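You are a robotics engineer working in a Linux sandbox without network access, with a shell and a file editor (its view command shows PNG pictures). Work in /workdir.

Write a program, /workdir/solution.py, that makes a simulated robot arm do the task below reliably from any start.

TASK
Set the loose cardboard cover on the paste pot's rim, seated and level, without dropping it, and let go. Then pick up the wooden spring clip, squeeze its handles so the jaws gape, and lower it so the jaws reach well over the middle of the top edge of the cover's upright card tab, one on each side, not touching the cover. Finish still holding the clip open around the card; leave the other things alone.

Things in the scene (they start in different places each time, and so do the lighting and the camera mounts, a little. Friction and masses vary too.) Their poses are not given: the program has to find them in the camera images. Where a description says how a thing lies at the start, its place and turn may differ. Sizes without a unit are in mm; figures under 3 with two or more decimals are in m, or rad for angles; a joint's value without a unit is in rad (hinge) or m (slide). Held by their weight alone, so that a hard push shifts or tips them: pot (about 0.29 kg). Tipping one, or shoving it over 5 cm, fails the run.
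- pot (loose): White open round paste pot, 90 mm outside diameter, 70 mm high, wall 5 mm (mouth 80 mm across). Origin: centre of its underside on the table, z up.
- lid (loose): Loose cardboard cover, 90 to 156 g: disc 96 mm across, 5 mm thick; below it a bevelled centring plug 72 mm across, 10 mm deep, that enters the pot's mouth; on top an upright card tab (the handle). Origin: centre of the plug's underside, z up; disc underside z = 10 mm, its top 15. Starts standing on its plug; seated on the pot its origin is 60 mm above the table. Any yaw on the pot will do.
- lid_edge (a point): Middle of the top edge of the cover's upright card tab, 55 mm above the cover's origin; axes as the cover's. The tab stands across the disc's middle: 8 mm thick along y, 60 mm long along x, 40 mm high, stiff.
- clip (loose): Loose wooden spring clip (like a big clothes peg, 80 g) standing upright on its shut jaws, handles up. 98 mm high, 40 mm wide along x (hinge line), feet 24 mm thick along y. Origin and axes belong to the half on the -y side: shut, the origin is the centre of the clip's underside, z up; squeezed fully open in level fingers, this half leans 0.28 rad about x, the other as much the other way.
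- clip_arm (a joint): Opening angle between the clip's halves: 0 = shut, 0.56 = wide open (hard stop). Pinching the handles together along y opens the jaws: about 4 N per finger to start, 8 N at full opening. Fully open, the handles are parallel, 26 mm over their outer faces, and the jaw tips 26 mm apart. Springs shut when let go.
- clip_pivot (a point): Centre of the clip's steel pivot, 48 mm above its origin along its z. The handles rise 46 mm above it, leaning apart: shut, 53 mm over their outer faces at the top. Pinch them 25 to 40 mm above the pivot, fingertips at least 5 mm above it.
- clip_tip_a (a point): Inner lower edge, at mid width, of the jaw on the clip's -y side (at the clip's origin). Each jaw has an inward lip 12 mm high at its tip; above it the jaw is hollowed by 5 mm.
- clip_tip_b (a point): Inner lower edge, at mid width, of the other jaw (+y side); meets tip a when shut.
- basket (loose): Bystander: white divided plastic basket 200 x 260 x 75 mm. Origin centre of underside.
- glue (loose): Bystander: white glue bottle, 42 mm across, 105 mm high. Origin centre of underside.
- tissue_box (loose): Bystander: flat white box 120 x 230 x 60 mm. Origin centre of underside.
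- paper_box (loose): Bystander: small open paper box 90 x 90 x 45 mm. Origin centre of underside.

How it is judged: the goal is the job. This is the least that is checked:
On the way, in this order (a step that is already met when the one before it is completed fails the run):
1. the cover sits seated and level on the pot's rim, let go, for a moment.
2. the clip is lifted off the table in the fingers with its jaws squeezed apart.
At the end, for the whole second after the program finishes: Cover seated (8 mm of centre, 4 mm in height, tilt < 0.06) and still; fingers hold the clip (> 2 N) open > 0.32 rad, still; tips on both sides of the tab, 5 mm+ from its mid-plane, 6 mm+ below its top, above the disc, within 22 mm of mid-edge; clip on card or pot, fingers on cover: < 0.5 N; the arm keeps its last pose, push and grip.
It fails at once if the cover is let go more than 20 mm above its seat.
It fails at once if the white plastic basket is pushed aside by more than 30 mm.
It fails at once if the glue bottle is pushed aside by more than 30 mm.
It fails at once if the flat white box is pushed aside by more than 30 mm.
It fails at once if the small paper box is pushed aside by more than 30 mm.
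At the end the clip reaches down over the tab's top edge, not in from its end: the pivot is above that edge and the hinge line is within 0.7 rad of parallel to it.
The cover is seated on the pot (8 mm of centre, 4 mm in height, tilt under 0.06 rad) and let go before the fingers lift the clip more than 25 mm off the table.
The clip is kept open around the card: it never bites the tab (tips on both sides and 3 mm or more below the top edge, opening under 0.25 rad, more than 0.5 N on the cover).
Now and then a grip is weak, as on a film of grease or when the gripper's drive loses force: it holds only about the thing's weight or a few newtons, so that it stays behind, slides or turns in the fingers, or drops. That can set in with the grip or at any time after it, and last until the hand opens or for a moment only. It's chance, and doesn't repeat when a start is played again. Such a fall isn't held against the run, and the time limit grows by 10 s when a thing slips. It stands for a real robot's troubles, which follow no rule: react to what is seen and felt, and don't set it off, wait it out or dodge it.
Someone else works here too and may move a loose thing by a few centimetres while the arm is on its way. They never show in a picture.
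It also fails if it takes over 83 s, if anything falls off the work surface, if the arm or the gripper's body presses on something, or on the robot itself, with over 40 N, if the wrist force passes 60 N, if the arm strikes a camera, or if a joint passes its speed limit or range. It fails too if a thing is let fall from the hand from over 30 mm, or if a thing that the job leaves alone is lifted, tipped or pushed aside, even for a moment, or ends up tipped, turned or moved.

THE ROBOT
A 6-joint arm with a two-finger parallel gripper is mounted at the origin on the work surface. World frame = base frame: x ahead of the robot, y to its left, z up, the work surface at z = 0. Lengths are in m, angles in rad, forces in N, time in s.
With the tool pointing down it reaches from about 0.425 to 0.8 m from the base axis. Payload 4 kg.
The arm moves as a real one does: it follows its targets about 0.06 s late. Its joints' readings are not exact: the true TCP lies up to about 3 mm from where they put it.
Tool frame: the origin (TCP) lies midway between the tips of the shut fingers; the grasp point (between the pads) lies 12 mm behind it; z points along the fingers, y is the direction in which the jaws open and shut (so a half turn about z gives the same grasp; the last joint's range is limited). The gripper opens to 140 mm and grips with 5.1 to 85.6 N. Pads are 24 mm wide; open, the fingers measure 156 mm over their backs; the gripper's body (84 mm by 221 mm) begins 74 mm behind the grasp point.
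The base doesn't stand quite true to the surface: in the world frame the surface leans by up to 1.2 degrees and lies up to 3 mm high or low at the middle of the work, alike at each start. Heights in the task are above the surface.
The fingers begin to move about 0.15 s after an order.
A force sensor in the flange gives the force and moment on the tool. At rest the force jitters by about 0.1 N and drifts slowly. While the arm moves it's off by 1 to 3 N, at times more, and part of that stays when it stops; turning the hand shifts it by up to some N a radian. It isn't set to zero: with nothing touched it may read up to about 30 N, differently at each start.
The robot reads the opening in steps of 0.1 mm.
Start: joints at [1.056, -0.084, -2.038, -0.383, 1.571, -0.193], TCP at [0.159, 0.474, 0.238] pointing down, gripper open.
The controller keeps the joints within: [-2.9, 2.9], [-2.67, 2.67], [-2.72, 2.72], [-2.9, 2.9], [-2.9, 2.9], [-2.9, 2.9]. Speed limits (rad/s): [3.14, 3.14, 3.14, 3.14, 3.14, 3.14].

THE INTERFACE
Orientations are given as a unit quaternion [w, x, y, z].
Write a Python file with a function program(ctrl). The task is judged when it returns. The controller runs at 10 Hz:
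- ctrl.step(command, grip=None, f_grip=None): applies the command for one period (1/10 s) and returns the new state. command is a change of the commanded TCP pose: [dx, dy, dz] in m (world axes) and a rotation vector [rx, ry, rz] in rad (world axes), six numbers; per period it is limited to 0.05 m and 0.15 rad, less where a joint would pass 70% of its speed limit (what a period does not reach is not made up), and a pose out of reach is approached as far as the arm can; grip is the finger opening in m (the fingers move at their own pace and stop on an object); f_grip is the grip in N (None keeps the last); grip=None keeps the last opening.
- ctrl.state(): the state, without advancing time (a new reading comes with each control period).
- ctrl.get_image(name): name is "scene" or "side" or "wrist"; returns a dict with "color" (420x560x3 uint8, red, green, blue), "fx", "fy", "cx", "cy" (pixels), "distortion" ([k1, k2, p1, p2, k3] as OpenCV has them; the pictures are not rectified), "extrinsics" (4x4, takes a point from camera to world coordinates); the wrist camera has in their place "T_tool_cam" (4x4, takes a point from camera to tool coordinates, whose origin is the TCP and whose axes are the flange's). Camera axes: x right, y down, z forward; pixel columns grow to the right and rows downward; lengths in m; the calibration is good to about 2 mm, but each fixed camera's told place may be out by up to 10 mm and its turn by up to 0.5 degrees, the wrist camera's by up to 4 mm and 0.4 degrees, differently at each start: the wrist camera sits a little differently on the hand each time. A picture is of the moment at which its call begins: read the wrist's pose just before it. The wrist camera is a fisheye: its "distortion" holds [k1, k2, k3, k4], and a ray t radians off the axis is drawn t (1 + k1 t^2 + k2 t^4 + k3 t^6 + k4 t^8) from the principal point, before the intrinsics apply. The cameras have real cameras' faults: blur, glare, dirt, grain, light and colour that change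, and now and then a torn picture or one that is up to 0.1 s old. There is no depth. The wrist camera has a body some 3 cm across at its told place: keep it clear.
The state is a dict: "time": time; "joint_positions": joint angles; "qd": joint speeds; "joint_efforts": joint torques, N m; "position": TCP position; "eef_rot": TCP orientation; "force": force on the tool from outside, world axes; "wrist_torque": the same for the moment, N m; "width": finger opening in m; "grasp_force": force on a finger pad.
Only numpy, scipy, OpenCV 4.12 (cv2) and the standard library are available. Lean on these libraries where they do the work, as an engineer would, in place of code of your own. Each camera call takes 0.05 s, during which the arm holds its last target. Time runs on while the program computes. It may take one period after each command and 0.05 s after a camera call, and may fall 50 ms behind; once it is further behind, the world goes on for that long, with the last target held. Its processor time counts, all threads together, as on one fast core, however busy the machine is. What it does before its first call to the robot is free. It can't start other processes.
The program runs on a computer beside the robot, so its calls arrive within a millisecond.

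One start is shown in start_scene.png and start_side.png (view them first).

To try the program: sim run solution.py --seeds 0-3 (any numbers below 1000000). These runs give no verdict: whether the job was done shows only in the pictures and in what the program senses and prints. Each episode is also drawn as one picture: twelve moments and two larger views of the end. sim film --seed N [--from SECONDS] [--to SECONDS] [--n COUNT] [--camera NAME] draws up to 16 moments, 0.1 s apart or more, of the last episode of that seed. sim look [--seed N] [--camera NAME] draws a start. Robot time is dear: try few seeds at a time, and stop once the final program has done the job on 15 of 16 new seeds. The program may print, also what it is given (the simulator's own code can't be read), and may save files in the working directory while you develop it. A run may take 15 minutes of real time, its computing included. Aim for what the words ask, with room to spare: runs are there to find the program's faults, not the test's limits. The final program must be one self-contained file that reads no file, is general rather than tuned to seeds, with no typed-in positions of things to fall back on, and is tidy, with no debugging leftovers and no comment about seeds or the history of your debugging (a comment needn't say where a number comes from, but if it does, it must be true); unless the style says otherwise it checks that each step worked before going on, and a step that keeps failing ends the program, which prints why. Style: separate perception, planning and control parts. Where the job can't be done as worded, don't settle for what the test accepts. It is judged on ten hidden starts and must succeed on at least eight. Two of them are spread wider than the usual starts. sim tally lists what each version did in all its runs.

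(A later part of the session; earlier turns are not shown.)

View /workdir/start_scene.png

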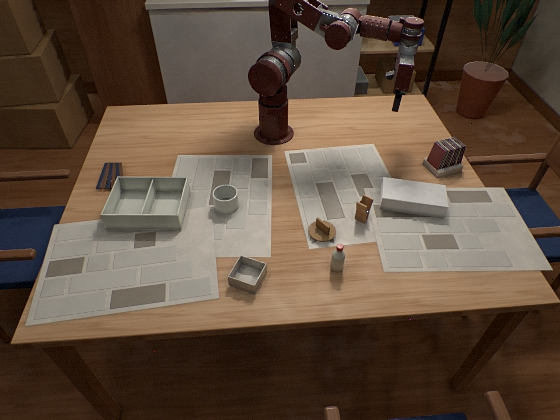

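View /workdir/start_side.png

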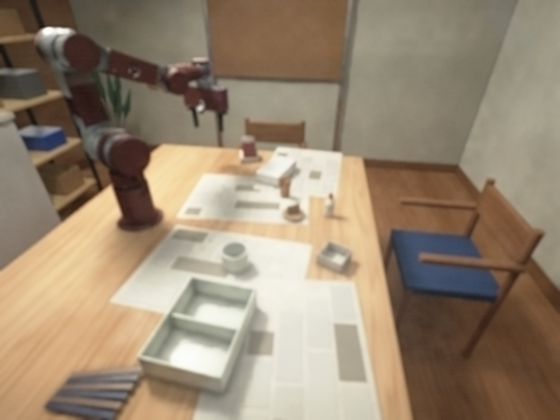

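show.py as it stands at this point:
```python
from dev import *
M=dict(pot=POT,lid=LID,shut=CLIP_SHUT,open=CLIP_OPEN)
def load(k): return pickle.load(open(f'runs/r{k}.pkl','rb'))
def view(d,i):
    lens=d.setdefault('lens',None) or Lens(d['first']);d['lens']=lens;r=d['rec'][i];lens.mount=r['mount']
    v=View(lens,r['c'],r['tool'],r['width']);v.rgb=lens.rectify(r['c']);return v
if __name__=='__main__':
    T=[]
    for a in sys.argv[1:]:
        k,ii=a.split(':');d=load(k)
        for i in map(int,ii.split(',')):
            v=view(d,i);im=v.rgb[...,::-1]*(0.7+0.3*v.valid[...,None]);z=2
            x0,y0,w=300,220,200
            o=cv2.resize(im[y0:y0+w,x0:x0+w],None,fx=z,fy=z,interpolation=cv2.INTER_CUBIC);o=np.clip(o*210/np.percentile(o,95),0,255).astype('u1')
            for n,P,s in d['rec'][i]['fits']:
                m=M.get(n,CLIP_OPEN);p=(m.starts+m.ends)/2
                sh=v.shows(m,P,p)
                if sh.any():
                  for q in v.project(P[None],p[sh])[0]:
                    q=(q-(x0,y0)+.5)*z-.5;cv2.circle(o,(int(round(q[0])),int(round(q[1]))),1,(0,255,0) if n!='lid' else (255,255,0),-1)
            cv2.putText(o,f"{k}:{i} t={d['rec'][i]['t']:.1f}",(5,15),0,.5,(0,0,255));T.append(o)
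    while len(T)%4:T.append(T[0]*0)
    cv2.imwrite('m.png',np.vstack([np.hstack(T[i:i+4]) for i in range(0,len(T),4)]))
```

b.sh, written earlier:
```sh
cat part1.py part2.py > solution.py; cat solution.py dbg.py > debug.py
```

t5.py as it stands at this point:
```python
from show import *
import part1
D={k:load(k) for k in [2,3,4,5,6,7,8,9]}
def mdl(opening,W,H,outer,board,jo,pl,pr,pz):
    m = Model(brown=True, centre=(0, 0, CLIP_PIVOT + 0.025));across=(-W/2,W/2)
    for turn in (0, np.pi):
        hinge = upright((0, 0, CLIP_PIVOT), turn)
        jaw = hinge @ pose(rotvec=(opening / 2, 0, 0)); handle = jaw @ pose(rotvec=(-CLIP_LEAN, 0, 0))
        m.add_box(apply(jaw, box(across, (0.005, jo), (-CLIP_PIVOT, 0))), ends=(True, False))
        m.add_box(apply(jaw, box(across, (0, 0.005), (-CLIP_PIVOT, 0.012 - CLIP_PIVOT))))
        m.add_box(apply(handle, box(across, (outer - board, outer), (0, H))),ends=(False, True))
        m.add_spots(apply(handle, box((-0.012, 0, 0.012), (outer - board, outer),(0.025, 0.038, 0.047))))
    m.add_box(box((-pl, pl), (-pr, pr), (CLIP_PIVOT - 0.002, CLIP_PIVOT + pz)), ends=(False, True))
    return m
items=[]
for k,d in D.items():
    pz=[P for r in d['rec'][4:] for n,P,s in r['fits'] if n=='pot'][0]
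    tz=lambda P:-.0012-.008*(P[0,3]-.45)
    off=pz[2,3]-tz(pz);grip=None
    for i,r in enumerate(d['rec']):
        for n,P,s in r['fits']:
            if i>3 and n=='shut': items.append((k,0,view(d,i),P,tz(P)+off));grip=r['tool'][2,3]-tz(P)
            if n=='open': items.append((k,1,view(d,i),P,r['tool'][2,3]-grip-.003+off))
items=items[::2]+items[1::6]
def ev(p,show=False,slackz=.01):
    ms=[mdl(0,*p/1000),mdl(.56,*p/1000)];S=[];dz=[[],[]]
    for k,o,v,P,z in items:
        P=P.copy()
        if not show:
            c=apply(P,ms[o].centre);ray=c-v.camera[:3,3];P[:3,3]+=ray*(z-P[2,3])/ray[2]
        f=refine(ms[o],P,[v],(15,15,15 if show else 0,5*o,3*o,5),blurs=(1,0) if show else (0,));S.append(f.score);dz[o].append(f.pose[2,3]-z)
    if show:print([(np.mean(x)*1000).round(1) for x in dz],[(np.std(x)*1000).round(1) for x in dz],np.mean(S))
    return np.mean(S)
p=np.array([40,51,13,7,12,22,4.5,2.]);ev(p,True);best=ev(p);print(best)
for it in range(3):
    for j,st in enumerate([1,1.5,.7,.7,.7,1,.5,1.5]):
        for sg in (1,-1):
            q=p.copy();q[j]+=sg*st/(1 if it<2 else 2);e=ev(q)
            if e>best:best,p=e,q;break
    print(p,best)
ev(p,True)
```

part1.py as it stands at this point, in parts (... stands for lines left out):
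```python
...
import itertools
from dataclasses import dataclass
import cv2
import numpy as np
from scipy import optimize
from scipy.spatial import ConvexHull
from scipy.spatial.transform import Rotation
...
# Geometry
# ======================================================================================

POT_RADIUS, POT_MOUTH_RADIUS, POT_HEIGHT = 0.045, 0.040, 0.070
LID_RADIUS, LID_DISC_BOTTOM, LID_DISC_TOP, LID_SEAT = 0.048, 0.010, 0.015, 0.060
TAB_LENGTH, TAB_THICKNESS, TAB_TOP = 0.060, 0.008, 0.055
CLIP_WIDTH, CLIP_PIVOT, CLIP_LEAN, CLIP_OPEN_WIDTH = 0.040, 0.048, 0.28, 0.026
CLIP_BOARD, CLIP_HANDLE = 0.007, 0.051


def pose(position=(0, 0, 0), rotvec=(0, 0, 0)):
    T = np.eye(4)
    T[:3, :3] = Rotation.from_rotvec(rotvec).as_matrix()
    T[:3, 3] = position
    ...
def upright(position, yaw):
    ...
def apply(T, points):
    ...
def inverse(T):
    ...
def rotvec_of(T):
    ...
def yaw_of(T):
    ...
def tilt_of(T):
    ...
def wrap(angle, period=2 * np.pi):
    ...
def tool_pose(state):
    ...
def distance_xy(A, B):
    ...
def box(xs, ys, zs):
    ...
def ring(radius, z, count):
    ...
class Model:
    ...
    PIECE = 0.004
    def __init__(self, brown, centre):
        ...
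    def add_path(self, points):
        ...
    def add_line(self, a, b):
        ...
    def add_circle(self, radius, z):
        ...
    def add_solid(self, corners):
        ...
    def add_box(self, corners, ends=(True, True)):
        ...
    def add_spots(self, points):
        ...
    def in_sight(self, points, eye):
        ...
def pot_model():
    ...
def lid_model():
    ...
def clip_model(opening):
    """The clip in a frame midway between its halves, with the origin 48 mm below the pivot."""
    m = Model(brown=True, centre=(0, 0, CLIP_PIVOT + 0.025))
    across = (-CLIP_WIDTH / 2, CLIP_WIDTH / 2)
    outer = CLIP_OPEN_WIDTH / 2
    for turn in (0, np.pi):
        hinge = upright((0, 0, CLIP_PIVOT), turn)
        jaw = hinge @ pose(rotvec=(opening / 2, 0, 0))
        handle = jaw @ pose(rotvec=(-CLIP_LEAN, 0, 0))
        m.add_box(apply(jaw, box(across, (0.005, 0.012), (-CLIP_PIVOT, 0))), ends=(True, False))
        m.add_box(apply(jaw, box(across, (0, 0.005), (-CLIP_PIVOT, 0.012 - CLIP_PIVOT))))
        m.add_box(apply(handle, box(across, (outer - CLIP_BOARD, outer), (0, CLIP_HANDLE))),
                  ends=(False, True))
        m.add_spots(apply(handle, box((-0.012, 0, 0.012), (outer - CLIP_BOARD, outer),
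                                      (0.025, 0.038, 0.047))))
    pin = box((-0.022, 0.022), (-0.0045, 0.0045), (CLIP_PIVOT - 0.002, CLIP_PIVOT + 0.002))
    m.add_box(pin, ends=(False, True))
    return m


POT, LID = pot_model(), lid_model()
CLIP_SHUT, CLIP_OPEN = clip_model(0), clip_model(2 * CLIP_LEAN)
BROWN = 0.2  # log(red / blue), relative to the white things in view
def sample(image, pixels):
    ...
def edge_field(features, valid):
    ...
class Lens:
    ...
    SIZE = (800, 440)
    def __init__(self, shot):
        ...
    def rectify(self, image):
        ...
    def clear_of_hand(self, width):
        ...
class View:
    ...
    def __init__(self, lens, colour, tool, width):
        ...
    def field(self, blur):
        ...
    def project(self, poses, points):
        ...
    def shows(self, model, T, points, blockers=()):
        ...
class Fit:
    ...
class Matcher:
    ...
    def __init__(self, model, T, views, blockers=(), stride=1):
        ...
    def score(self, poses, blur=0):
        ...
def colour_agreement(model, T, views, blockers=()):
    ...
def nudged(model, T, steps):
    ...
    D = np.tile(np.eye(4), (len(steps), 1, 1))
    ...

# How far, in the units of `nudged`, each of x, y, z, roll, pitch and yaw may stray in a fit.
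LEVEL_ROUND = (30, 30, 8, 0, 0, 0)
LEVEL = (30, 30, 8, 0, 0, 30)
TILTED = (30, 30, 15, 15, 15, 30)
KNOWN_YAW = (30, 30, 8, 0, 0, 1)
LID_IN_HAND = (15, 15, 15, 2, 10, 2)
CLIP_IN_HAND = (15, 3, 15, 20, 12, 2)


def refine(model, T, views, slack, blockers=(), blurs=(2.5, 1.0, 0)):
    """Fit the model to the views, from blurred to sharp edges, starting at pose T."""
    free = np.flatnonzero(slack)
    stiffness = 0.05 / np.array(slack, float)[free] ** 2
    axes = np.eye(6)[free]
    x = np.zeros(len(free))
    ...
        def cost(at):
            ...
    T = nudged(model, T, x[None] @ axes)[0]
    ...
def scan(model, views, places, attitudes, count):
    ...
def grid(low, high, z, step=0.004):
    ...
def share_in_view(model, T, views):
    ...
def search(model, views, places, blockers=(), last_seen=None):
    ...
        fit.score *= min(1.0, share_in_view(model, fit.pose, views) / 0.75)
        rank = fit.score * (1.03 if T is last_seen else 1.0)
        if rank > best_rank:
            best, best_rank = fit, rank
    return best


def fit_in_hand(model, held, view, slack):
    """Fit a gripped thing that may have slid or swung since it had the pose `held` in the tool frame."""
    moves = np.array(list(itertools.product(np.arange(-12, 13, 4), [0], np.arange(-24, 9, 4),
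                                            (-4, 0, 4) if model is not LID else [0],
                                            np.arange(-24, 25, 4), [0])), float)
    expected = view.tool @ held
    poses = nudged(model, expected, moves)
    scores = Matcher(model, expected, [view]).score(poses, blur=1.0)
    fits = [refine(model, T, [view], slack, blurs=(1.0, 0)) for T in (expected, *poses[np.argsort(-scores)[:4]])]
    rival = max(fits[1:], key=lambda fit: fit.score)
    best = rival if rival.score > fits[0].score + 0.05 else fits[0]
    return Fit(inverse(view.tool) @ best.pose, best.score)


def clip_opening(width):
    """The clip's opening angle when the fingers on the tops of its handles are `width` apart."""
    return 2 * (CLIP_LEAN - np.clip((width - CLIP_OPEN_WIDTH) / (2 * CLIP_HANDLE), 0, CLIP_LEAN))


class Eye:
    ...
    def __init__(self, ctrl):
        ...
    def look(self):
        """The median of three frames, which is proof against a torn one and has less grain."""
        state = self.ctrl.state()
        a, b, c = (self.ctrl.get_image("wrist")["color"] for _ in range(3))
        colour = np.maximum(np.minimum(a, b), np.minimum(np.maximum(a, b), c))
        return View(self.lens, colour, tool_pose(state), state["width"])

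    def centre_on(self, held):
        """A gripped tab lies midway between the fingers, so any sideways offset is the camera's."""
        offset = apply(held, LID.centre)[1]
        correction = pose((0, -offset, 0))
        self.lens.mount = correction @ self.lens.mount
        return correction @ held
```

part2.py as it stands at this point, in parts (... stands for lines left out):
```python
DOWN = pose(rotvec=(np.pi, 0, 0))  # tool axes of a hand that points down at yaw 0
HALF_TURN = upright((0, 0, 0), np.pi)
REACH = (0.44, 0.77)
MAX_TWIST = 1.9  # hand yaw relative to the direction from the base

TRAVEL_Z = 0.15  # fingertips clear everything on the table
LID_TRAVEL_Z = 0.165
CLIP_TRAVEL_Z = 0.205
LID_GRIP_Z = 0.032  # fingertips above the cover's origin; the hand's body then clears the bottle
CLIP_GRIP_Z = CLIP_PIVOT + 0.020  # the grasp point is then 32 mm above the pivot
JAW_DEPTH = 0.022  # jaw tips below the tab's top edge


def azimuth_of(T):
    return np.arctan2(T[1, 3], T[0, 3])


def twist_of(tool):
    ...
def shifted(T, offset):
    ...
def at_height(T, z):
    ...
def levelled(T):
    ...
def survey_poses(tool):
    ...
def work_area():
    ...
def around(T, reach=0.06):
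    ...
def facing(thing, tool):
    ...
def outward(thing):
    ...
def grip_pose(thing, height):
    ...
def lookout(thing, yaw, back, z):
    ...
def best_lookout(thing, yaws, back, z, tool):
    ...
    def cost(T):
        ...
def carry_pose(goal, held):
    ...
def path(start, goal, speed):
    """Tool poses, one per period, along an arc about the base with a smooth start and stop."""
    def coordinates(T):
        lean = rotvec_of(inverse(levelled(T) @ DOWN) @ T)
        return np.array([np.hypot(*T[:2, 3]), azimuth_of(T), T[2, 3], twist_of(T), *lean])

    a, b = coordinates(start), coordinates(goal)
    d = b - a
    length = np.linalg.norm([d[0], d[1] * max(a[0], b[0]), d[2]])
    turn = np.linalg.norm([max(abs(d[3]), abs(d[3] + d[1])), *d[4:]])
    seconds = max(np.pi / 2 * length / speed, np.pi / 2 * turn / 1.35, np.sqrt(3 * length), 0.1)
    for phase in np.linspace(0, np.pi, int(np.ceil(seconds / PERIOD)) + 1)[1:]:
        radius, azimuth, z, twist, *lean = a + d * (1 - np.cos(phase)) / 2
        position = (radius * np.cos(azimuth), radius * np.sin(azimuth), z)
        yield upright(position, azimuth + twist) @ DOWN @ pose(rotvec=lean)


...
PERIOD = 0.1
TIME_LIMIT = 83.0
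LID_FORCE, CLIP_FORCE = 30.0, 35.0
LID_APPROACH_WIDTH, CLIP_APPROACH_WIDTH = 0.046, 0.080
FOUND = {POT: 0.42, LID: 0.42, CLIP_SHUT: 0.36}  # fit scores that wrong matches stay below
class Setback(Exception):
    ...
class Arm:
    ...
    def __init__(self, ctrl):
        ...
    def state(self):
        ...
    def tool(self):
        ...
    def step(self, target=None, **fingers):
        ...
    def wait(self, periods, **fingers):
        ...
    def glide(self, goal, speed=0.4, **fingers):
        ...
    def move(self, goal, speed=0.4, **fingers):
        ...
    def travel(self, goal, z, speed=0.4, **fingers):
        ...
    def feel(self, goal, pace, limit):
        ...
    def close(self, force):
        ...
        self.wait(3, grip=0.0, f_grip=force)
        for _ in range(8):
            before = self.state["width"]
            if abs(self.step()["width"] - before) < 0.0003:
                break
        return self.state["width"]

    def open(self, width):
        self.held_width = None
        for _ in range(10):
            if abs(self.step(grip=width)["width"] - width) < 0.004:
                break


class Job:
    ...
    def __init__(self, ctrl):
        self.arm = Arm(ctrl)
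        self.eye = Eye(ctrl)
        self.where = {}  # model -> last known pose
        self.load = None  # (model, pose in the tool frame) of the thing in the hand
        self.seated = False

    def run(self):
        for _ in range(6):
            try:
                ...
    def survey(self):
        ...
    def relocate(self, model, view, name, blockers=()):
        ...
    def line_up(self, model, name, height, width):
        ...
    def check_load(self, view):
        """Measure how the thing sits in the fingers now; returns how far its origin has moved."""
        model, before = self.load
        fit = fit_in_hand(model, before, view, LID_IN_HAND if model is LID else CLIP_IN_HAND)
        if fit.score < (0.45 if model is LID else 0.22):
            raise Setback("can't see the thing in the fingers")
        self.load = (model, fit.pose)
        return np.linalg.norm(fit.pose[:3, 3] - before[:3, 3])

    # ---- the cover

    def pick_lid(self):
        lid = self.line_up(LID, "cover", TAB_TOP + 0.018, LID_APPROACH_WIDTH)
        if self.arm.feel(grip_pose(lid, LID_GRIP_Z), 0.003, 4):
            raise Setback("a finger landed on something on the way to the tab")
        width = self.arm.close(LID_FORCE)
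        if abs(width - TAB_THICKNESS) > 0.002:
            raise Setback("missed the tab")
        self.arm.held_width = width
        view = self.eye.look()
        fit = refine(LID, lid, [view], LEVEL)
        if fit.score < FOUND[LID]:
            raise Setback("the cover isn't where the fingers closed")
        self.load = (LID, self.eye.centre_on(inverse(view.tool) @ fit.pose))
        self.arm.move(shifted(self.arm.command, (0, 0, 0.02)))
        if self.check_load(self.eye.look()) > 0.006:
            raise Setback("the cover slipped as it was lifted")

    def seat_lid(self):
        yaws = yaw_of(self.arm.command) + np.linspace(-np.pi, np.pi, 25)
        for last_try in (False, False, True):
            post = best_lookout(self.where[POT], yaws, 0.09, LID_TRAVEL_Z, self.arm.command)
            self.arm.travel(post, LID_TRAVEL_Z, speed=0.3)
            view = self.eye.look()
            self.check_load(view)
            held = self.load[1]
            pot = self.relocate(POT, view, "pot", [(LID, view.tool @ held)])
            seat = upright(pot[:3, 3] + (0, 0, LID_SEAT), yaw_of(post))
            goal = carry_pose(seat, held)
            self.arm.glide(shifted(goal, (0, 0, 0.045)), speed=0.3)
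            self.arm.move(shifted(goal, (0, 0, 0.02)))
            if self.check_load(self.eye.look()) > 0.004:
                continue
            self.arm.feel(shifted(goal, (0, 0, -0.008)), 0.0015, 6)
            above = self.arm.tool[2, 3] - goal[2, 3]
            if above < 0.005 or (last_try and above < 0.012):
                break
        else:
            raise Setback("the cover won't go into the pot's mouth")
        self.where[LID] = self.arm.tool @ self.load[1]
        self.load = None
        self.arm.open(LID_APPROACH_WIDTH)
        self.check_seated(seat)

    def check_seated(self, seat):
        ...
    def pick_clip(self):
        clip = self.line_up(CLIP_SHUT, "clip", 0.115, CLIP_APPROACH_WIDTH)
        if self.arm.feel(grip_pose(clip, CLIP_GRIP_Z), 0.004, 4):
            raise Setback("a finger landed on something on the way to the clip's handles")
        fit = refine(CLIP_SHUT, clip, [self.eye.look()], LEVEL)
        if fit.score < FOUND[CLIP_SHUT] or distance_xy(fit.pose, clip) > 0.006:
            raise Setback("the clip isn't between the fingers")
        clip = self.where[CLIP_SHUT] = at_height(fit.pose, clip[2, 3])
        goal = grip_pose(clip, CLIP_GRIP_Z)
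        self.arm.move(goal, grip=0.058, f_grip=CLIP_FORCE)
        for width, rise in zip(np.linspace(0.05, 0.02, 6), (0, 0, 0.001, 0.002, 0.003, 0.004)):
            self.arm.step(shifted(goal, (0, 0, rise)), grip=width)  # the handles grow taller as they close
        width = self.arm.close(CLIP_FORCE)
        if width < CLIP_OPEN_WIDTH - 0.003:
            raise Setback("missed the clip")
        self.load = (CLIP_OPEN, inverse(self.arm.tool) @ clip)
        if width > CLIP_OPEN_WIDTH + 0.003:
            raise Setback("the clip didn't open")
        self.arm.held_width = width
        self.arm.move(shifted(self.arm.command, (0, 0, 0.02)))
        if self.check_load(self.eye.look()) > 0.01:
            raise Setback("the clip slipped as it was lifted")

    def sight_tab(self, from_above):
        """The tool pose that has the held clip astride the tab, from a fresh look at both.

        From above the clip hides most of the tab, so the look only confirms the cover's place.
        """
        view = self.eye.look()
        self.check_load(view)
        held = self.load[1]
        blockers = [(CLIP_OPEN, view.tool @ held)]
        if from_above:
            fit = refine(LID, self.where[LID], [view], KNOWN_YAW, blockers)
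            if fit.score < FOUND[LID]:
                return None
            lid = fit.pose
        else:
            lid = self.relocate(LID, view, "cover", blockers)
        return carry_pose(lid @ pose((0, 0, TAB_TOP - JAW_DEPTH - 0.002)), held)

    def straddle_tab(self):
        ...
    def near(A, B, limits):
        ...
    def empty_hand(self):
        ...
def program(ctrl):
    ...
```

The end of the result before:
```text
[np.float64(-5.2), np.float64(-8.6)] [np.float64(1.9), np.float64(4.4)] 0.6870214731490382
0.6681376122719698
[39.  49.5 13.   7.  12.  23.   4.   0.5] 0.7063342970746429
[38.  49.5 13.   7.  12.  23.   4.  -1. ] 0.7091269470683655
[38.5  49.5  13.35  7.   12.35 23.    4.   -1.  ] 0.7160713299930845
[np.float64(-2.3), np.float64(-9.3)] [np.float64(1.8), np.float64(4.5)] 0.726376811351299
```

```bash
cd /workdir; cat > t6.py <<'E'
src=open('t5.py').read().split('items=items[::2]')[0];exec(src)
for p in ([40,51,13,7,12,22,4.5,2.],[38.5,49.5,13.3,7,12.3,23,4,-1],[39,50,13,7,12,23,4,0],[39,52,13,7,12,23,4,0]):
 m=mdl(.56,*np.array(p)/1000)
 for extra in (0,.012,.024):
  R=[]
  for k,o,v,P,z in items:
    if not o:continue
    d=D[k];r=[r for r in d['rec'] if r['tool'] is v.tool][0];d['lens'].mount=r['mount']
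    v.valid=d['lens'].clear_of_hand(r['width']+extra);v.fields={}
    held=inverse(v.tool)@upright((*P[:2,3],z-.003),yaw_of(v.tool))
    f=fit_in_hand(m,held,v,CLIP_IN_HAND);W=v.tool@f.pose;e=Rotation.from_matrix((DOWN@f.pose)[:3,:3]).as_euler('ZYX')
    R.append([1000*(W[2,3]-z+.003),1000*f.pose[0,3],1000*f.pose[1,3],np.degrees(e[1]),f.score])
  R=np.array(R);print(p,extra,R.mean(0).round(2),R.std(0).round(2),'within',R.reshape(-1,4,5).std(1).mean(0).round(2),R[:,4].min().round(2))
E
OMP_NUM_THREADS=1 python3 t6.py
```

```text
Traceback (most recent call last):
  File "/workdir/t6.py", line 11, in <module>
    f=fit_in_hand(m,held,v,CLIP_IN_HAND);W=v.tool@f.pose;e=Rotation.from_matrix((DOWN@f.pose)[:3,:3]).as_euler('ZYX')
                                                                                 ^^^^
NameError: name 'DOWN' is not defined. Did you mean: 'BROWN'?
```

```bash
cd /workdir; echo 'DOWN=pose(rotvec=(np.pi,0,0))' >> dev.py; OMP_NUM_THREADS=1 python3 t6.py
```

```text
[40, 51, 13, 7, 12, 22, 4.5, 2.0] 0 [-3.65  0.38  0.14 -0.31  0.65] [4.35 1.19 0.94 0.78 0.09] within [2.4  0.8  0.39 0.49 0.04] 0.41
[40, 51, 13, 7, 12, 22, 4.5, 2.0] 0.012 [-3.97  0.17  0.17 -0.01  0.65] [5.02 1.27 0.81 0.67 0.1 ] within [3.3  0.92 0.4  0.36 0.06] 0.4
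[40, 51, 13, 7, 12, 22, 4.5, 2.0] 0.024 [-2.72  0.51  0.12  0.06  0.64] [4.1  1.18 0.83 0.53 0.1 ] within [2.14 0.78 0.27 0.32 0.05] 0.41
[38.5, 49.5, 13.3, 7, 12.3, 23, 4, -1] 0 [-3.12  1.18  0.11 -0.75  0.66] [3.86 1.44 0.72 1.4  0.09] within [2.27 0.95 0.33 0.8  0.05] 0.39
[38.5, 49.5, 13.3, 7, 12.3, 23, 4, -1] 0.012 [-4.3   0.92  0.15 -0.52  0.67] [4.53 1.38 0.84 0.71 0.09] within [2.14 0.65 0.34 0.39 0.04] 0.42
[38.5, 49.5, 13.3, 7, 12.3, 23, 4, -1] 0.024 [-2.82  1.35  0.17 -0.64  0.65] [3.49 1.08 0.87 0.72 0.09] within [1.95 0.66 0.31 0.38 0.04] 0.47
[39, 50, 13, 7, 12, 23, 4, 0] 0 [-2.98  0.73  0.16 -0.22  0.64] [4.84 2.65 0.87 2.06 0.09] within [2.61 1.35 0.35 0.93 0.05] 0.39
[39, 50, 13, 7, 12, 23, 4, 0] 0.012 [-3.03  0.81  0.21 -0.14  0.65] [3.69 1.08 0.8  0.5  0.1 ] within [1.91 0.72 0.33 0.27 0.06] 0.39
[39, 50, 13, 7, 12, 23, 4, 0] 0.024 [-2.15  1.12  0.2  -0.19  0.64] [3.62 1.11 0.87 0.51 0.09] within [1.76 0.66 0.31 0.26 0.04] 0.4
[39, 52, 13, 7, 12, 23, 4, 0] 0 [-2.35  1.16  0.25 -0.56  0.64] [3.58 1.19 0.82 0.89 0.08] within [2.13 0.84 0.39 0.52 0.04] 0.45
[39, 52, 13, 7, 12, 23, 4, 0] 0.012 [-3.41  0.7   0.23 -0.06  0.65] [4.25 1.25 0.82 0.88 0.11] within [2.41 0.74 0.36 0.42 0.06] 0.36
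[39, 52, 13, 7, 12, 23, 4, 0] 0.024 [-2.21  1.13  0.18 -0.3   0.63] [3.87 1.32 0.86 0.82 0.1 ] within [2.35 0.91 0.33 0.59 0.06] 0.36
```

```bash
cd /workdir; python3 - <<'E'
s=open('part1.py').read()
s=s.replace("CLIP_BOARD, CLIP_HANDLE = 0.007, 0.051","CLIP_BOARD, CLIP_HANDLE = 0.007, 0.050")
s=s.replace("across = (-CLIP_WIDTH / 2, CLIP_WIDTH / 2)","across = np.array([-1, 1]) * (CLIP_WIDTH - 0.001) / 2  # its outline looks a little narrower than it is")
s=s.replace("pin = box((-0.022, 0.022), (-0.0045, 0.0045), (CLIP_PIVOT - 0.002, CLIP_PIVOT + 0.002))","pin = box((-0.023, 0.023), (-0.004, 0.004), (CLIP_PIVOT - 0.002, CLIP_PIVOT))")
a=s.index('def fit_in_hand');b=s.index('def clip_opening')
s=s[:a]+'''def fit_in_hand(model, held, view):
    """Fit a gripped thing that may have slid or swung since it had the pose `held` in the tool frame.

    The slim clip's depth is hard to see, so it keeps its depth unless another fits clearly better.
    """
    is_lid = model is LID
    slack = LID_IN_HAND if is_lid else CLIP_IN_HAND
    moves = np.array(list(itertools.product(np.arange(-12, 13, 4), [0], np.arange(-28, 9, 4),
                                            [0] if is_lid else [-4, 0, 4], np.arange(-24, 25, 4), [0])), float)
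    expected = view.tool @ held
    best = refine(model, expected, [view], slack if is_lid else CLIP_STEADY, blurs=(1.0, 0))
    poses = nudged(model, expected, moves)
    scores = Matcher(model, expected, [view]).score(poses, blur=1.0)
    rival = max((refine(model, T, [view], slack, blurs=(1.0, 0)) for T in poses[np.argsort(-scores)[:4]]),
                key=lambda fit: fit.score)
    if rival.score > best.score + 0.1:
        best = rival
    return Fit(inverse(view.tool) @ best.pose, best.score)


'''+s[b:]
s=s.replace("CLIP_IN_HAND = (15, 3, 15, 20, 12, 2)\n","CLIP_IN_HAND = (15, 3, 15, 20, 12, 2)\nCLIP_STEADY = (15, 3, 0, 20, 6, 2)\n")
a=s.index('    def centre_on')
s=s[:a]+'''    def calibrate(self, held, grip_height):
        """Correct the camera's told place from a gripped cover, and return the cover's corrected pose.

        The tab lies midway between the fingers and at a known depth, so what is seen otherwise is error.
        """
        _, y, z = apply(held, LID.centre)
        z -= grip_height - LID.centre[2]
        correction = pose((0, -y, -z if abs(z) < 0.009 else 0))
        self.lens.mount = correction @ self.lens.mount
        return correction @ held
'''
open('part1.py','w').write(s)

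s=open('part2.py').read()
s=s.replace("np.sqrt(3 * length), 0.1)","np.sqrt(7 * length), 0.1)")
s=s.replace('''        self.seated = False

''','''        self.seated = False
        self.calibrated = False
        self.table_z = None  # by touch

''',1)
s=s.replace('''fit_in_hand(model, before, view, LID_IN_HAND if model is LID else CLIP_IN_HAND)''','fit_in_hand(model, before, view)')
a=s.index('    def pick_lid');b=s.index('    def seat_lid')
s=s[:a]+'''    def touch_tab(self, lid):
        """The cover's pose with its height felt by the shut fingertips, which beats the camera's guess."""
        self.arm.close(LID_FORCE)
        if not self.arm.feel(grip_pose(lid, TAB_TOP - 0.012), 0.0012, 2):
            raise Setback("the fingertips didn't meet the tab")
        lid = at_height(lid, self.arm.tool[2, 3] - TAB_TOP)
        self.arm.glide(grip_pose(lid, TAB_TOP + 0.005), speed=0.03)
        self.arm.open(LID_APPROACH_WIDTH)
        return lid

    def pick_lid(self):
        seen = self.line_up(LID, "cover", TAB_TOP + 0.018, LID_APPROACH_WIDTH)
        lid = self.where[LID] = self.touch_tab(seen)
        if self.table_z is None:
            self.table_z = lid[2, 3]
        if self.arm.feel(grip_pose(lid, LID_GRIP_Z), 0.003, 4):
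            raise Setback("a finger landed on something on the way to the tab")
        width = self.arm.close(LID_FORCE)
        if abs(width - TAB_THICKNESS) > 0.002:
            raise Setback("missed the tab")
        self.load = (LID, inverse(self.arm.tool) @ lid)
        self.lift(width, LID_FORCE)

    def lift(self, width, force):
        """Raise the gripped thing a little, and make sure that it came along and is firmly held."""
        self.arm.held_width = width
        self.arm.move(shifted(self.arm.command, (0, 0, 0.02)))
        if self.check_load(self.eye.look()) > 0.012:
            raise Setback("the thing slipped as it was lifted")
        self.arm.check_grip(force)

'''+s[b:]
s=s.replace('''            self.check_load(view)
            held = self.load[1]
            pot =''','''            self.check_load(view)
            if not self.calibrated and tilt_of(self.load[1]) < 0.07:
                self.load = (LID, self.eye.calibrate(self.load[1], LID_GRIP_Z))
                self.calibrated = True
                view = self.eye.look()
            held = self.load[1]
            pot =''')
s=s.replace('''        clip = self.line_up(CLIP_SHUT, "clip", 0.115, CLIP_APPROACH_WIDTH)
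        if self.arm.feel(grip_pose(clip, CLIP_GRIP_Z), 0.004, 4):''','''        clip = self.line_up(CLIP_SHUT, "clip", 0.118, CLIP_APPROACH_WIDTH)
        if self.arm.feel(grip_pose(at_height(clip, self.table_z), CLIP_GRIP_Z), 0.004, 4):''')
s=s.replace("at_height(fit.pose, clip[2, 3])","at_height(fit.pose, self.table_z)")
s=s.replace("inverse(self.arm.tool) @ clip)","inverse(self.arm.tool) @ shifted(clip, (0, 0, -0.002)))  # the open jaws stand 2 mm lower")
s=s.replace('''        self.arm.held_width = width
        self.arm.move(shifted(self.arm.command, (0, 0, 0.02)))
        if self.check_load(self.eye.look()) > 0.01:
            raise Setback("the clip slipped as it was lifted")
''','''        self.lift(width, CLIP_FORCE)
''')
s=s.replace("CLIP_PIVOT + 0.020  # the grasp point is then 32 mm","CLIP_PIVOT + 0.017  # the grasp point is then about 30 mm")
s=s.replace('''    def open(self, width):''','''    def check_grip(self, force):
        if self.state["grasp_force"] < 0.6 * force:
            raise Setback(f"the grip is weak ({self.state['grasp_force']:.0f} N)")

    def open(self, width):''')
s=s.replace('''        self.check_load(view)
        held = self.load[1]
        blockers''','''        self.check_load(view)
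        self.arm.check_grip(CLIP_FORCE)
        held = self.load[1]
        blockers''')
s=s.replace("JAW_DEPTH = 0.022","JAW_DEPTH = 0.021")
open('part2.py','w').write(s)
E
sh b.sh; sim run debug.py --seeds 20-31 | grep -v -e drawn -e printed
```

```text
seed 20: ran (43.1 s, 1.2 s of it while the program computed)
  peaks (forces smoothed over 0.04 s; joint_speed as a share of its limit): {'wrist_N': 10.86, 'joint_speed': 0.43}; upsets: ['lid was moved 26 mm at 2.8 s']
    Done: the cover is seated and the clip is held open around its tab.
    run 12
seed 21: ran (42.84 s, 1.14 s of it while the program computed)
  peaks (forces smoothed over 0.04 s; joint_speed as a share of its limit): {'wrist_N': 8.97, 'joint_speed': 0.43}
    Done: the cover is seated and the clip is held open around its tab.
    run 13
seed 22: ran (39.38 s, 1.07 s of it while the program computed)
  peaks (forces smoothed over 0.04 s; joint_speed as a share of its limit): {'wrist_N': 11.35, 'joint_speed': 0.42}
    Done: the cover is seated and the clip is held open around its tab.
    run 10
seed 23: ran (41.02 s, 1.22 s of it while the program computed)
  peaks (forces smoothed over 0.04 s; joint_speed as a share of its limit): {'wrist_N': 9.51, 'joint_speed': 0.43}; upsets: ['lid was moved 27 mm at 2.2 s']
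    Done: the cover is seated and the clip is held open around its tab.
    run 11
seed 24: ran (37.36 s, 1.26 s of it while the program computed)
  peaks (forces smoothed over 0.04 s; joint_speed as a share of its limit): {'wrist_N': 9.29, 'joint_speed': 0.27}; upsets: ['lid was moved 35 mm at 3.3 s']
    Done: the cover is seated and the clip is held open around its tab.
    run 14
seed 25: ran (40.28 s, 1.27 s of it while the program computed)
  peaks (forces smoothed over 0.04 s; joint_speed as a share of its limit): {'wrist_N': 10.72, 'joint_speed': 0.41}
    Done: the cover is seated and the clip is held open around its tab.
    run 15
seed 26: ran (37.17 s, 3.12 s of it while the program computed)
  peaks (forces smoothed over 0.04 s; joint_speed as a share of its limit): {'wrist_N': 1.55, 'joint_speed': 0.21}
    8.1 s: can't find the clip
    13.6 s: can't find the clip
    19.2 s: can't find the clip
    24.8 s: can't find the clip
    30.3 s: can't find the clip
    35.9 s: can't find the clip
    Giving up: the steps keep failing.
    run 16
seed 27: ran (37.65 s, 1.15 s of it while the program computed)
  peaks (forces smoothed over 0.04 s; joint_speed as a share of its limit): {'wrist_N': 11.61, 'joint_speed': 0.31}; upsets: ['lid was moved 32 mm at 3.0 s']
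    Done: the cover is seated and the clip is held open around its tab.
    run 17
seed 28: stopped at 83.00 s: out of time (83.0 s, 1.82 s of it while the program computed)
  peaks (forces smoothed over 0.04 s; joint_speed as a share of its limit): {'wrist_N': 12.55, 'joint_speed': 0.3}
    31.7 s: can't see the thing in the fingers
    43.7 s: can't see the thing in the fingers
    57.8 s: can't see the thing in the fingers
    71.4 s: can't see the thing in the fingers
    run 21
seed 29: ran (39.23 s, 1.13 s of it while the program computed)
  peaks (forces smoothed over 0.04 s; joint_speed as a share of its limit): {'wrist_N': 6.77, 'joint_speed': 0.33}
    Done: the cover is seated and the clip is held open around its tab.
    run 18
seed 30: ran (46.88 s, 1.27 s of it while the program computed)
  peaks (forces smoothed over 0.04 s; joint_speed as a share of its limit): {'wrist_N': 8.75, 'joint_speed': 0.31}
    Done: the cover is seated and the clip is held open around its tab.
    run 19
seed 31: ran (45.33 s, 1.38 s of it while the program computed)
  peaks (forces smoothed over 0.04 s; joint_speed as a share of its limit): {'wrist_N': 12.14, 'joint_speed': 0.29}; upsets: ['lid was moved 18 mm at 9.4 s']
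    Done: the cover is seated and the clip is held open around its tab.
    run 20
12 run
```

```bash
cd /workdir; head -8 logs/r16.txt; head -32 logs/r21.txt; for k in 19 20 13; do echo == $k; cat logs/r$k.txt; done; python3 - <<'E'
from show import *
d=load(16);T=[]
for i in range(4):
    v=view(d,i);o=v.rgb[...,::-1].copy()
    for n,P,s in d['rec'][3]['fits']:
        m=M[n]
        for q in v.project(P[None],m.starts)[0]: cv2.circle(o,tuple(int(x) for x in q),0,(0,255,0))
    T.append(o)
cv2.imwrite('m2.png',np.vstack([np.hstack(T[:2]),np.hstack(T[2:])]))
E
python3 show.py 21:7,8,11,12,13,14,15,16,17,18,19,20
```

View /workdir/m.png

View /workdir/m2.png

```text
7.6 search lid v3 0.50 [ 625.  -150.2   -2.6] [97.4  0.   0. ]
7.7 search pot v3 0.59 [529.4 184.9  -0.2] [0. 0. 0.]
8.1 search shut v3 0.28 [ 465.5 -125.7    0.1] [66.8  0.   0. ]
8.1 >>> 8.1 s: can't find the clip
13.6 search shut v7 0.28 [ 465.6 -125.5    0.2] [67.1  0.   0. ]
13.6 >>> 13.6 s: can't find the clip
19.2 search shut v11 0.28 [ 465.7 -125.8    0.3] [66.7  0.   0. ]
19.2 >>> 19.2 s: can't find the clip
7.5 search lid v3 0.96 [ 450.5 -116.1   -6.4] [167.9   0.    0. ]
7.6 search pot v3 0.75 [651.4 284.8  -6.5] [0. 0. 0.]
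8.0 search shut v3 0.55 [673.3  61.4  -7. ] [56.5  0.   0. ]
9.6 search lid v4 1.15 [ 450.9 -115.3   -6.5] [167.1   0.    0. ]
10.8 search lid v5 1.05 [ 450.5 -115.5   -6.4] [-12.7   0.    0. ]
13.1 feel True [ 1.1 -0.3 16.8] z 53.4 w 0.5
15.0 feel False [-0.2  0.2 -0.1] z 30.3 w 46.0
16.2 fit_in_hand lid v6 1.23 [  1.1   2.4 -35.7] [-0.3 -0.7 -0.1]
19.8 fit_in_hand lid v7 1.22 [  1.2   2.4 -35.8] [-0.3 -0.5  0.2]
19.9 search pot v8 0.79 [652.  283.4  -5.7] [0. 0. 0.]
21.7 fit_in_hand lid v9 0.96 [  0.9   0.4 -32.5] [-0.3 -0.1  0.4]
23.3 feel True [ 2.   0.9 10.7] z 89.0 w 7.8
24.9 refine lid v11 0.90 [651.8 284.3  55. ] [33.   0.   1.2]
26.6 search shut v12 0.55 [671.2  62.   -5.8] [55.2  0.   0. ]
27.6 search shut v13 0.48 [671.   61.7  -5.5] [55.1  0.   0. ]
29.4 feel False [-0.2  0.2 -0.4] z 63.1 w 80.0
29.6 refine shut v14 0.65 [671.   61.7  -4.4] [55.1  0.   0. ]
31.7 fit_in_hand open v15 0.21 [  1.1   0.5 -71. ] [-0.1 -0.6 -0.4]
31.7 >>> 31.7 s: can't see the thing in the fingers
33.2 feel True [1.1 0.1 1.9] z 67.3 w 25.4
35.0 search shut v16 0.58 [671.   63.5  -1.1] [54.7  0.   0. ]
35.9 search shut v17 0.59 [670.9  63.1  -0.9] [54.8  0.   0. ]
37.8 feel False [-0.2  0.1 -0.4] z 63.1 w 80.0
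37.9 refine shut v18 0.64 [670.5  62.7  -1.7] [55.  0.  0.]
40.0 fit_in_hand open v19 0.23 [  0.3   0.5 -71. ] [-0.2 -0.2 -0.4]
42.6 fit_in_hand open v20 0.28 [  0.2   0.8 -71. ] [-0.2 -0.   0. ]
42.7 search lid v20 1.03 [653.  283.8  53.9] [31.7  0.   0. ]
43.7 fit_in_hand open v21 0.21 [  1.3   1.1 -71. ] [-0.2 -0.6  0.4]
43.7 >>> 43.7 s: can't see the thing in the fingers
48.3 feel True [1.1 0.2 1.8] z 67.2 w 25.4
50.1 search shut v22 0.56 [670.7  63.4  -1.3] [55.2  0.   0. ]
51.0 search shut v23 0.53 [670.6  63.1  -1.1] [55.1  0.   0. ]
== 19
7.6 search lid v3 0.84 [480.2 -81.6  -6.5] [50.2  0.   0. ]
7.7 search pot v3 0.61 [ 630.  -140.4   -5.4] [0. 0. 0.]
8.1 search shut v3 0.58 [590.7 128.3  -1.4] [79.6  0.   0. ]
10.1 search lid v4 1.05 [479.3 -84.4  -8.7] [50.7  0.   0. ]
11.3 search lid v5 0.97 [479.1 -85.3  -8.5] [50.4  0.   0. ]
13.4 feel True [ 0.9 -0.1 18.7] z 53.2 w 0.5
15.3 feel False [-0.2  0.2 -0.1] z 30.0 w 46.0
16.5 fit_in_hand lid v6 0.94 [ -0.1   1.3 -37.3] [ 0.3 -0.4  0.3]
18.8 fit_in_hand lid v7 1.22 [ -0.1   1.1 -37.2] [ 0.2 -0.6  0.5]
18.9 search pot v8 0.59 [ 631.5 -142.    -6. ] [0. 0. 0.]
20.7 fit_in_hand lid v9 1.25 [ -0.4   0.3 -32.1] [0.4 0.5 0.4]
21.6 feel True [ 1.5 -0.3 19.9] z 97.8 w 7.8
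23.5 fit_in_hand lid v10 1.24 [ -0.5   0.2 -32.3] [1.3 1.1 0.5]
23.6 search pot v10 0.60 [ 631.7 -142.    -4.9] [0. 0. 0.]
25.4 fit_in_hand lid v11 1.26 [ -0.7   0.2 -32.6] [1.2 1.8 0.5]
26.4 feel True [ 1.6 -0.3 18.4] z 97.9 w 7.8
28.3 fit_in_hand lid v12 1.23 [ -0.4   0.1 -32. ] [1.  0.3 0.8]
28.4 search pot v12 0.60 [ 632.9 -142.1   -5.2] [0. 0. 0.]
30.1 fit_in_hand lid v13 1.23 [ -0.6   0.2 -32.6] [1.1 1.1 0.7]
31.1 feel True [ 1.8 -0.5 18.9] z 97.7 w 7.8
32.7 refine lid v15 1.02 [ 632.3 -146.3   57.6] [35.6 -0.1  1.2]
34.6 search shut v16 0.82 [590.1 125.9  -1.7] [80.2  0.   0. ]
35.5 search shut v17 0.78 [590.3 124.9  -3.5] [80.1  0.   0. ]
37.4 feel False [-0.1  0.1 -0.3] z 62.9 w 80.0
37.5 refine shut v18 0.71 [590.5 124.3  -3.9] [80.4  0.   0. ]
39.6 fit_in_hand open v19 0.49 [  0.9   2.1 -71. ] [-0.5 -0.8  1.4]
42.7 fit_in_hand open v20 0.65 [  1.    2.1 -71. ] [-1.2 -1.2  1.4]
42.8 search lid v20 1.18 [ 633.5 -145.8   54.7] [34.9  0.   0. ]
43.8 fit_in_hand open v21 0.65 [  2.2   2.3 -71. ] [-1.2 -1.9  1.5]
43.9 refine lid v21 1.09 [ 632.2 -145.7   54. ] [34.5  0.   0. ]
45.2 feel False [-0.   0.2 -0.2] z 157.6 w 25.4
45.3 fit_in_hand open v22 0.62 [  2.1   2.1 -71. ] [-1.2 -1.9  1.4]
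45.4 refine lid v22 1.02 [ 632.3 -146.1   54.8] [34.6  0.   0. ]
45.6 >>> Done: the cover is seated and the clip is held open around its tab.
== 20
7.6 search lid v3 0.73 [658.7  37.3  -6. ] [64.7  0.   0. ]
7.7 search pot v3 0.71 [524.2 153.3  -4.9] [0. 0. 0.]
8.2 search shut v3 0.71 [ 546.9 -224.2   -3. ] [65.8  0.   0. ]
10.6 search lid v4 0.85 [658.8  59.8  -7.2] [63.3  0.   0. ]
11.3 search lid v5 0.91 [659.2  59.6  -7.5] [62.7  0.   0. ]
12.6 search lid v6 0.90 [659.4  59.8  -6.8] [64.6  0.   0. ]
14.9 feel True [ 0.7  0.1 15.8] z 52.0 w 0.5
16.8 feel False [-0.2  0.2 -0.2] z 28.8 w 46.0
18.0 fit_in_hand lid v7 0.75 [  0.7  -3.  -36.8] [ 1.  -0.6 -0.7]
20.6 fit_in_hand lid v8 1.07 [  0.   -2.8 -36.7] [ 1.8  0.3 -0.3]
20.7 search pot v9 0.47 [524.  162.2  -5.2] [0. 0. 0.]
22.5 fit_in_hand lid v10 0.87 [  0.3   0.1 -32.8] [ 2.3 -0.1  0.2]
23.8 feel True [ 1.5  0.3 13.4] z 92.2 w 7.8
25.8 fit_in_hand lid v11 1.11 [  0.2  -0.2 -32.1] [2.  0.1 0.2]
25.9 search pot v11 0.58 [524.9 159.8  -3.4] [0. 0. 0.]
27.6 fit_in_hand lid v12 0.88 [  0.    0.1 -32.1] [1.8 0.1 0.4]
29.1 feel True [ 2.2  0.4 11.6] z 92.2 w 7.8
30.7 refine lid v14 0.98 [525.  160.1  58.1] [47.8 -0.1 -0.4]
32.8 search shut v15 0.86 [ 548.2 -219.3   -4.1] [64.9  0.   0. ]
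33.8 search shut v16 0.80 [ 548.1 -219.7   -3.9] [64.5  0.   0. ]
35.6 feel False [-0.1  0.3 -0.3] z 61.7 w 80.0
35.7 refine shut v17 0.83 [ 548.  -219.    -2.2] [64.9  0.   0. ]
37.8 fit_in_hand open v18 0.67 [ -0.4   0.6 -71. ] [-0.3  0.   0.4]
41.1 fit_in_hand open v19 0.73 [ -0.8   0.4 -71. ] [-0.5 -0.4 -0. ]
41.2 search lid v19 0.73 [526.1 160.7  57.2] [46.8  0.   0. ]
42.3 fit_in_hand open v20 0.56 [ -0.3   1.1 -71. ] [-0.6  0.2  0.4]
42.3 refine lid v20 1.03 [524.6 159.9  57. ] [46.8  0.   0. ]
43.6 feel False [-0.   0.1 -0.1] z 160.1 w 25.4
43.8 fit_in_hand open v21 0.58 [ -0.8   1.6 -71. ] [-0.5  0.4  0.7]
43.8 refine lid v21 0.93 [524.6 159.8  58.3] [46.8  0.   0. ]
44.0 >>> Done: the cover is seated and the clip is held open around its tab.
== 13
7.5 search lid v3 0.73 [636.1 -13.5  -4.3] [42.4  0.   0. ]
7.6 search pot v3 0.74 [ 441.3 -135.4   -2.8] [0. 0. 0.]
8.1 search shut v3 0.62 [419.2 146.7  -1.8] [121.2   0.    0. ]
10.1 search lid v4 0.90 [634.7 -11.8  -7.3] [42.2  0.   0. ]
11.4 search lid v5 0.84 [634.7 -11.9  -7.3] [42.1  0.   0. ]
13.8 feel True [ 1.1 -0.  16.4] z 52.0 w 0.5
15.7 feel False [-0.2  0.1 -0.2] z 28.8 w 46.0
16.9 fit_in_hand lid v6 0.51 [  0.8   0.3 -34.6] [ 0.6 -0.8 -0.2]
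20.2 fit_in_hand lid v7 1.14 [  1.9   0.6 -31.7] [ 0.5 -1.3  0.3]
20.3 search pot v8 0.87 [ 441.8 -134.2   -4. ] [0. 0. 0.]
22.1 fit_in_hand lid v9 1.22 [  1.2   0.  -32.7] [ 0.5 -0.8  0.3]
24.0 feel True [ 1.1 -0.3  3.8] z 83.8 w 7.8
25.6 refine lid v11 1.13 [ 441.2 -135.1   54.2] [57.2  0.9  0.5]
29.1 search shut v12 0.75 [418.6 145.   -2.5] [120.   0.   0.]
29.9 search shut v13 0.69 [417.9 144.7  -3.7] [-58.7   0.    0. ]
31.8 feel False [-0.1 -0.  -0.2] z 61.8 w 80.0
32.0 refine shut v14 0.58 [418.4 144.6  -2.8] [-60.4   0.    0. ]
34.0 fit_in_hand open v15 0.81 [ -0.6  -1.1 -71.1] [ 1.4  0.4 -1. ]
38.7 fit_in_hand open v16 0.75 [ -0.2  -1.8 -71. ] [ 2.1  0.3 -1.3]
38.7 search lid v16 1.23 [ 442.5 -134.5   53.8] [55.7  0.   0. ]
39.8 fit_in_hand open v17 0.82 [ -0.1  -1.7 -71. ] [ 2.2 -0.1 -1.2]
39.8 refine lid v17 1.11 [ 441.7 -135.1   53.9] [55.7  0.   0. ]
41.1 feel False [ 0.   0.2 -0. ] z 156.8 w 25.8
41.3 fit_in_hand open v18 0.82 [ -0.2  -1.6 -71. ] [ 2.4 -0.1 -1.2]
41.3 refine lid v18 1.15 [ 441.3 -135.    53.9] [55.6  0.   0. ]
41.5 >>> Done: the cover is seated and the clip is held open around its tab.
```

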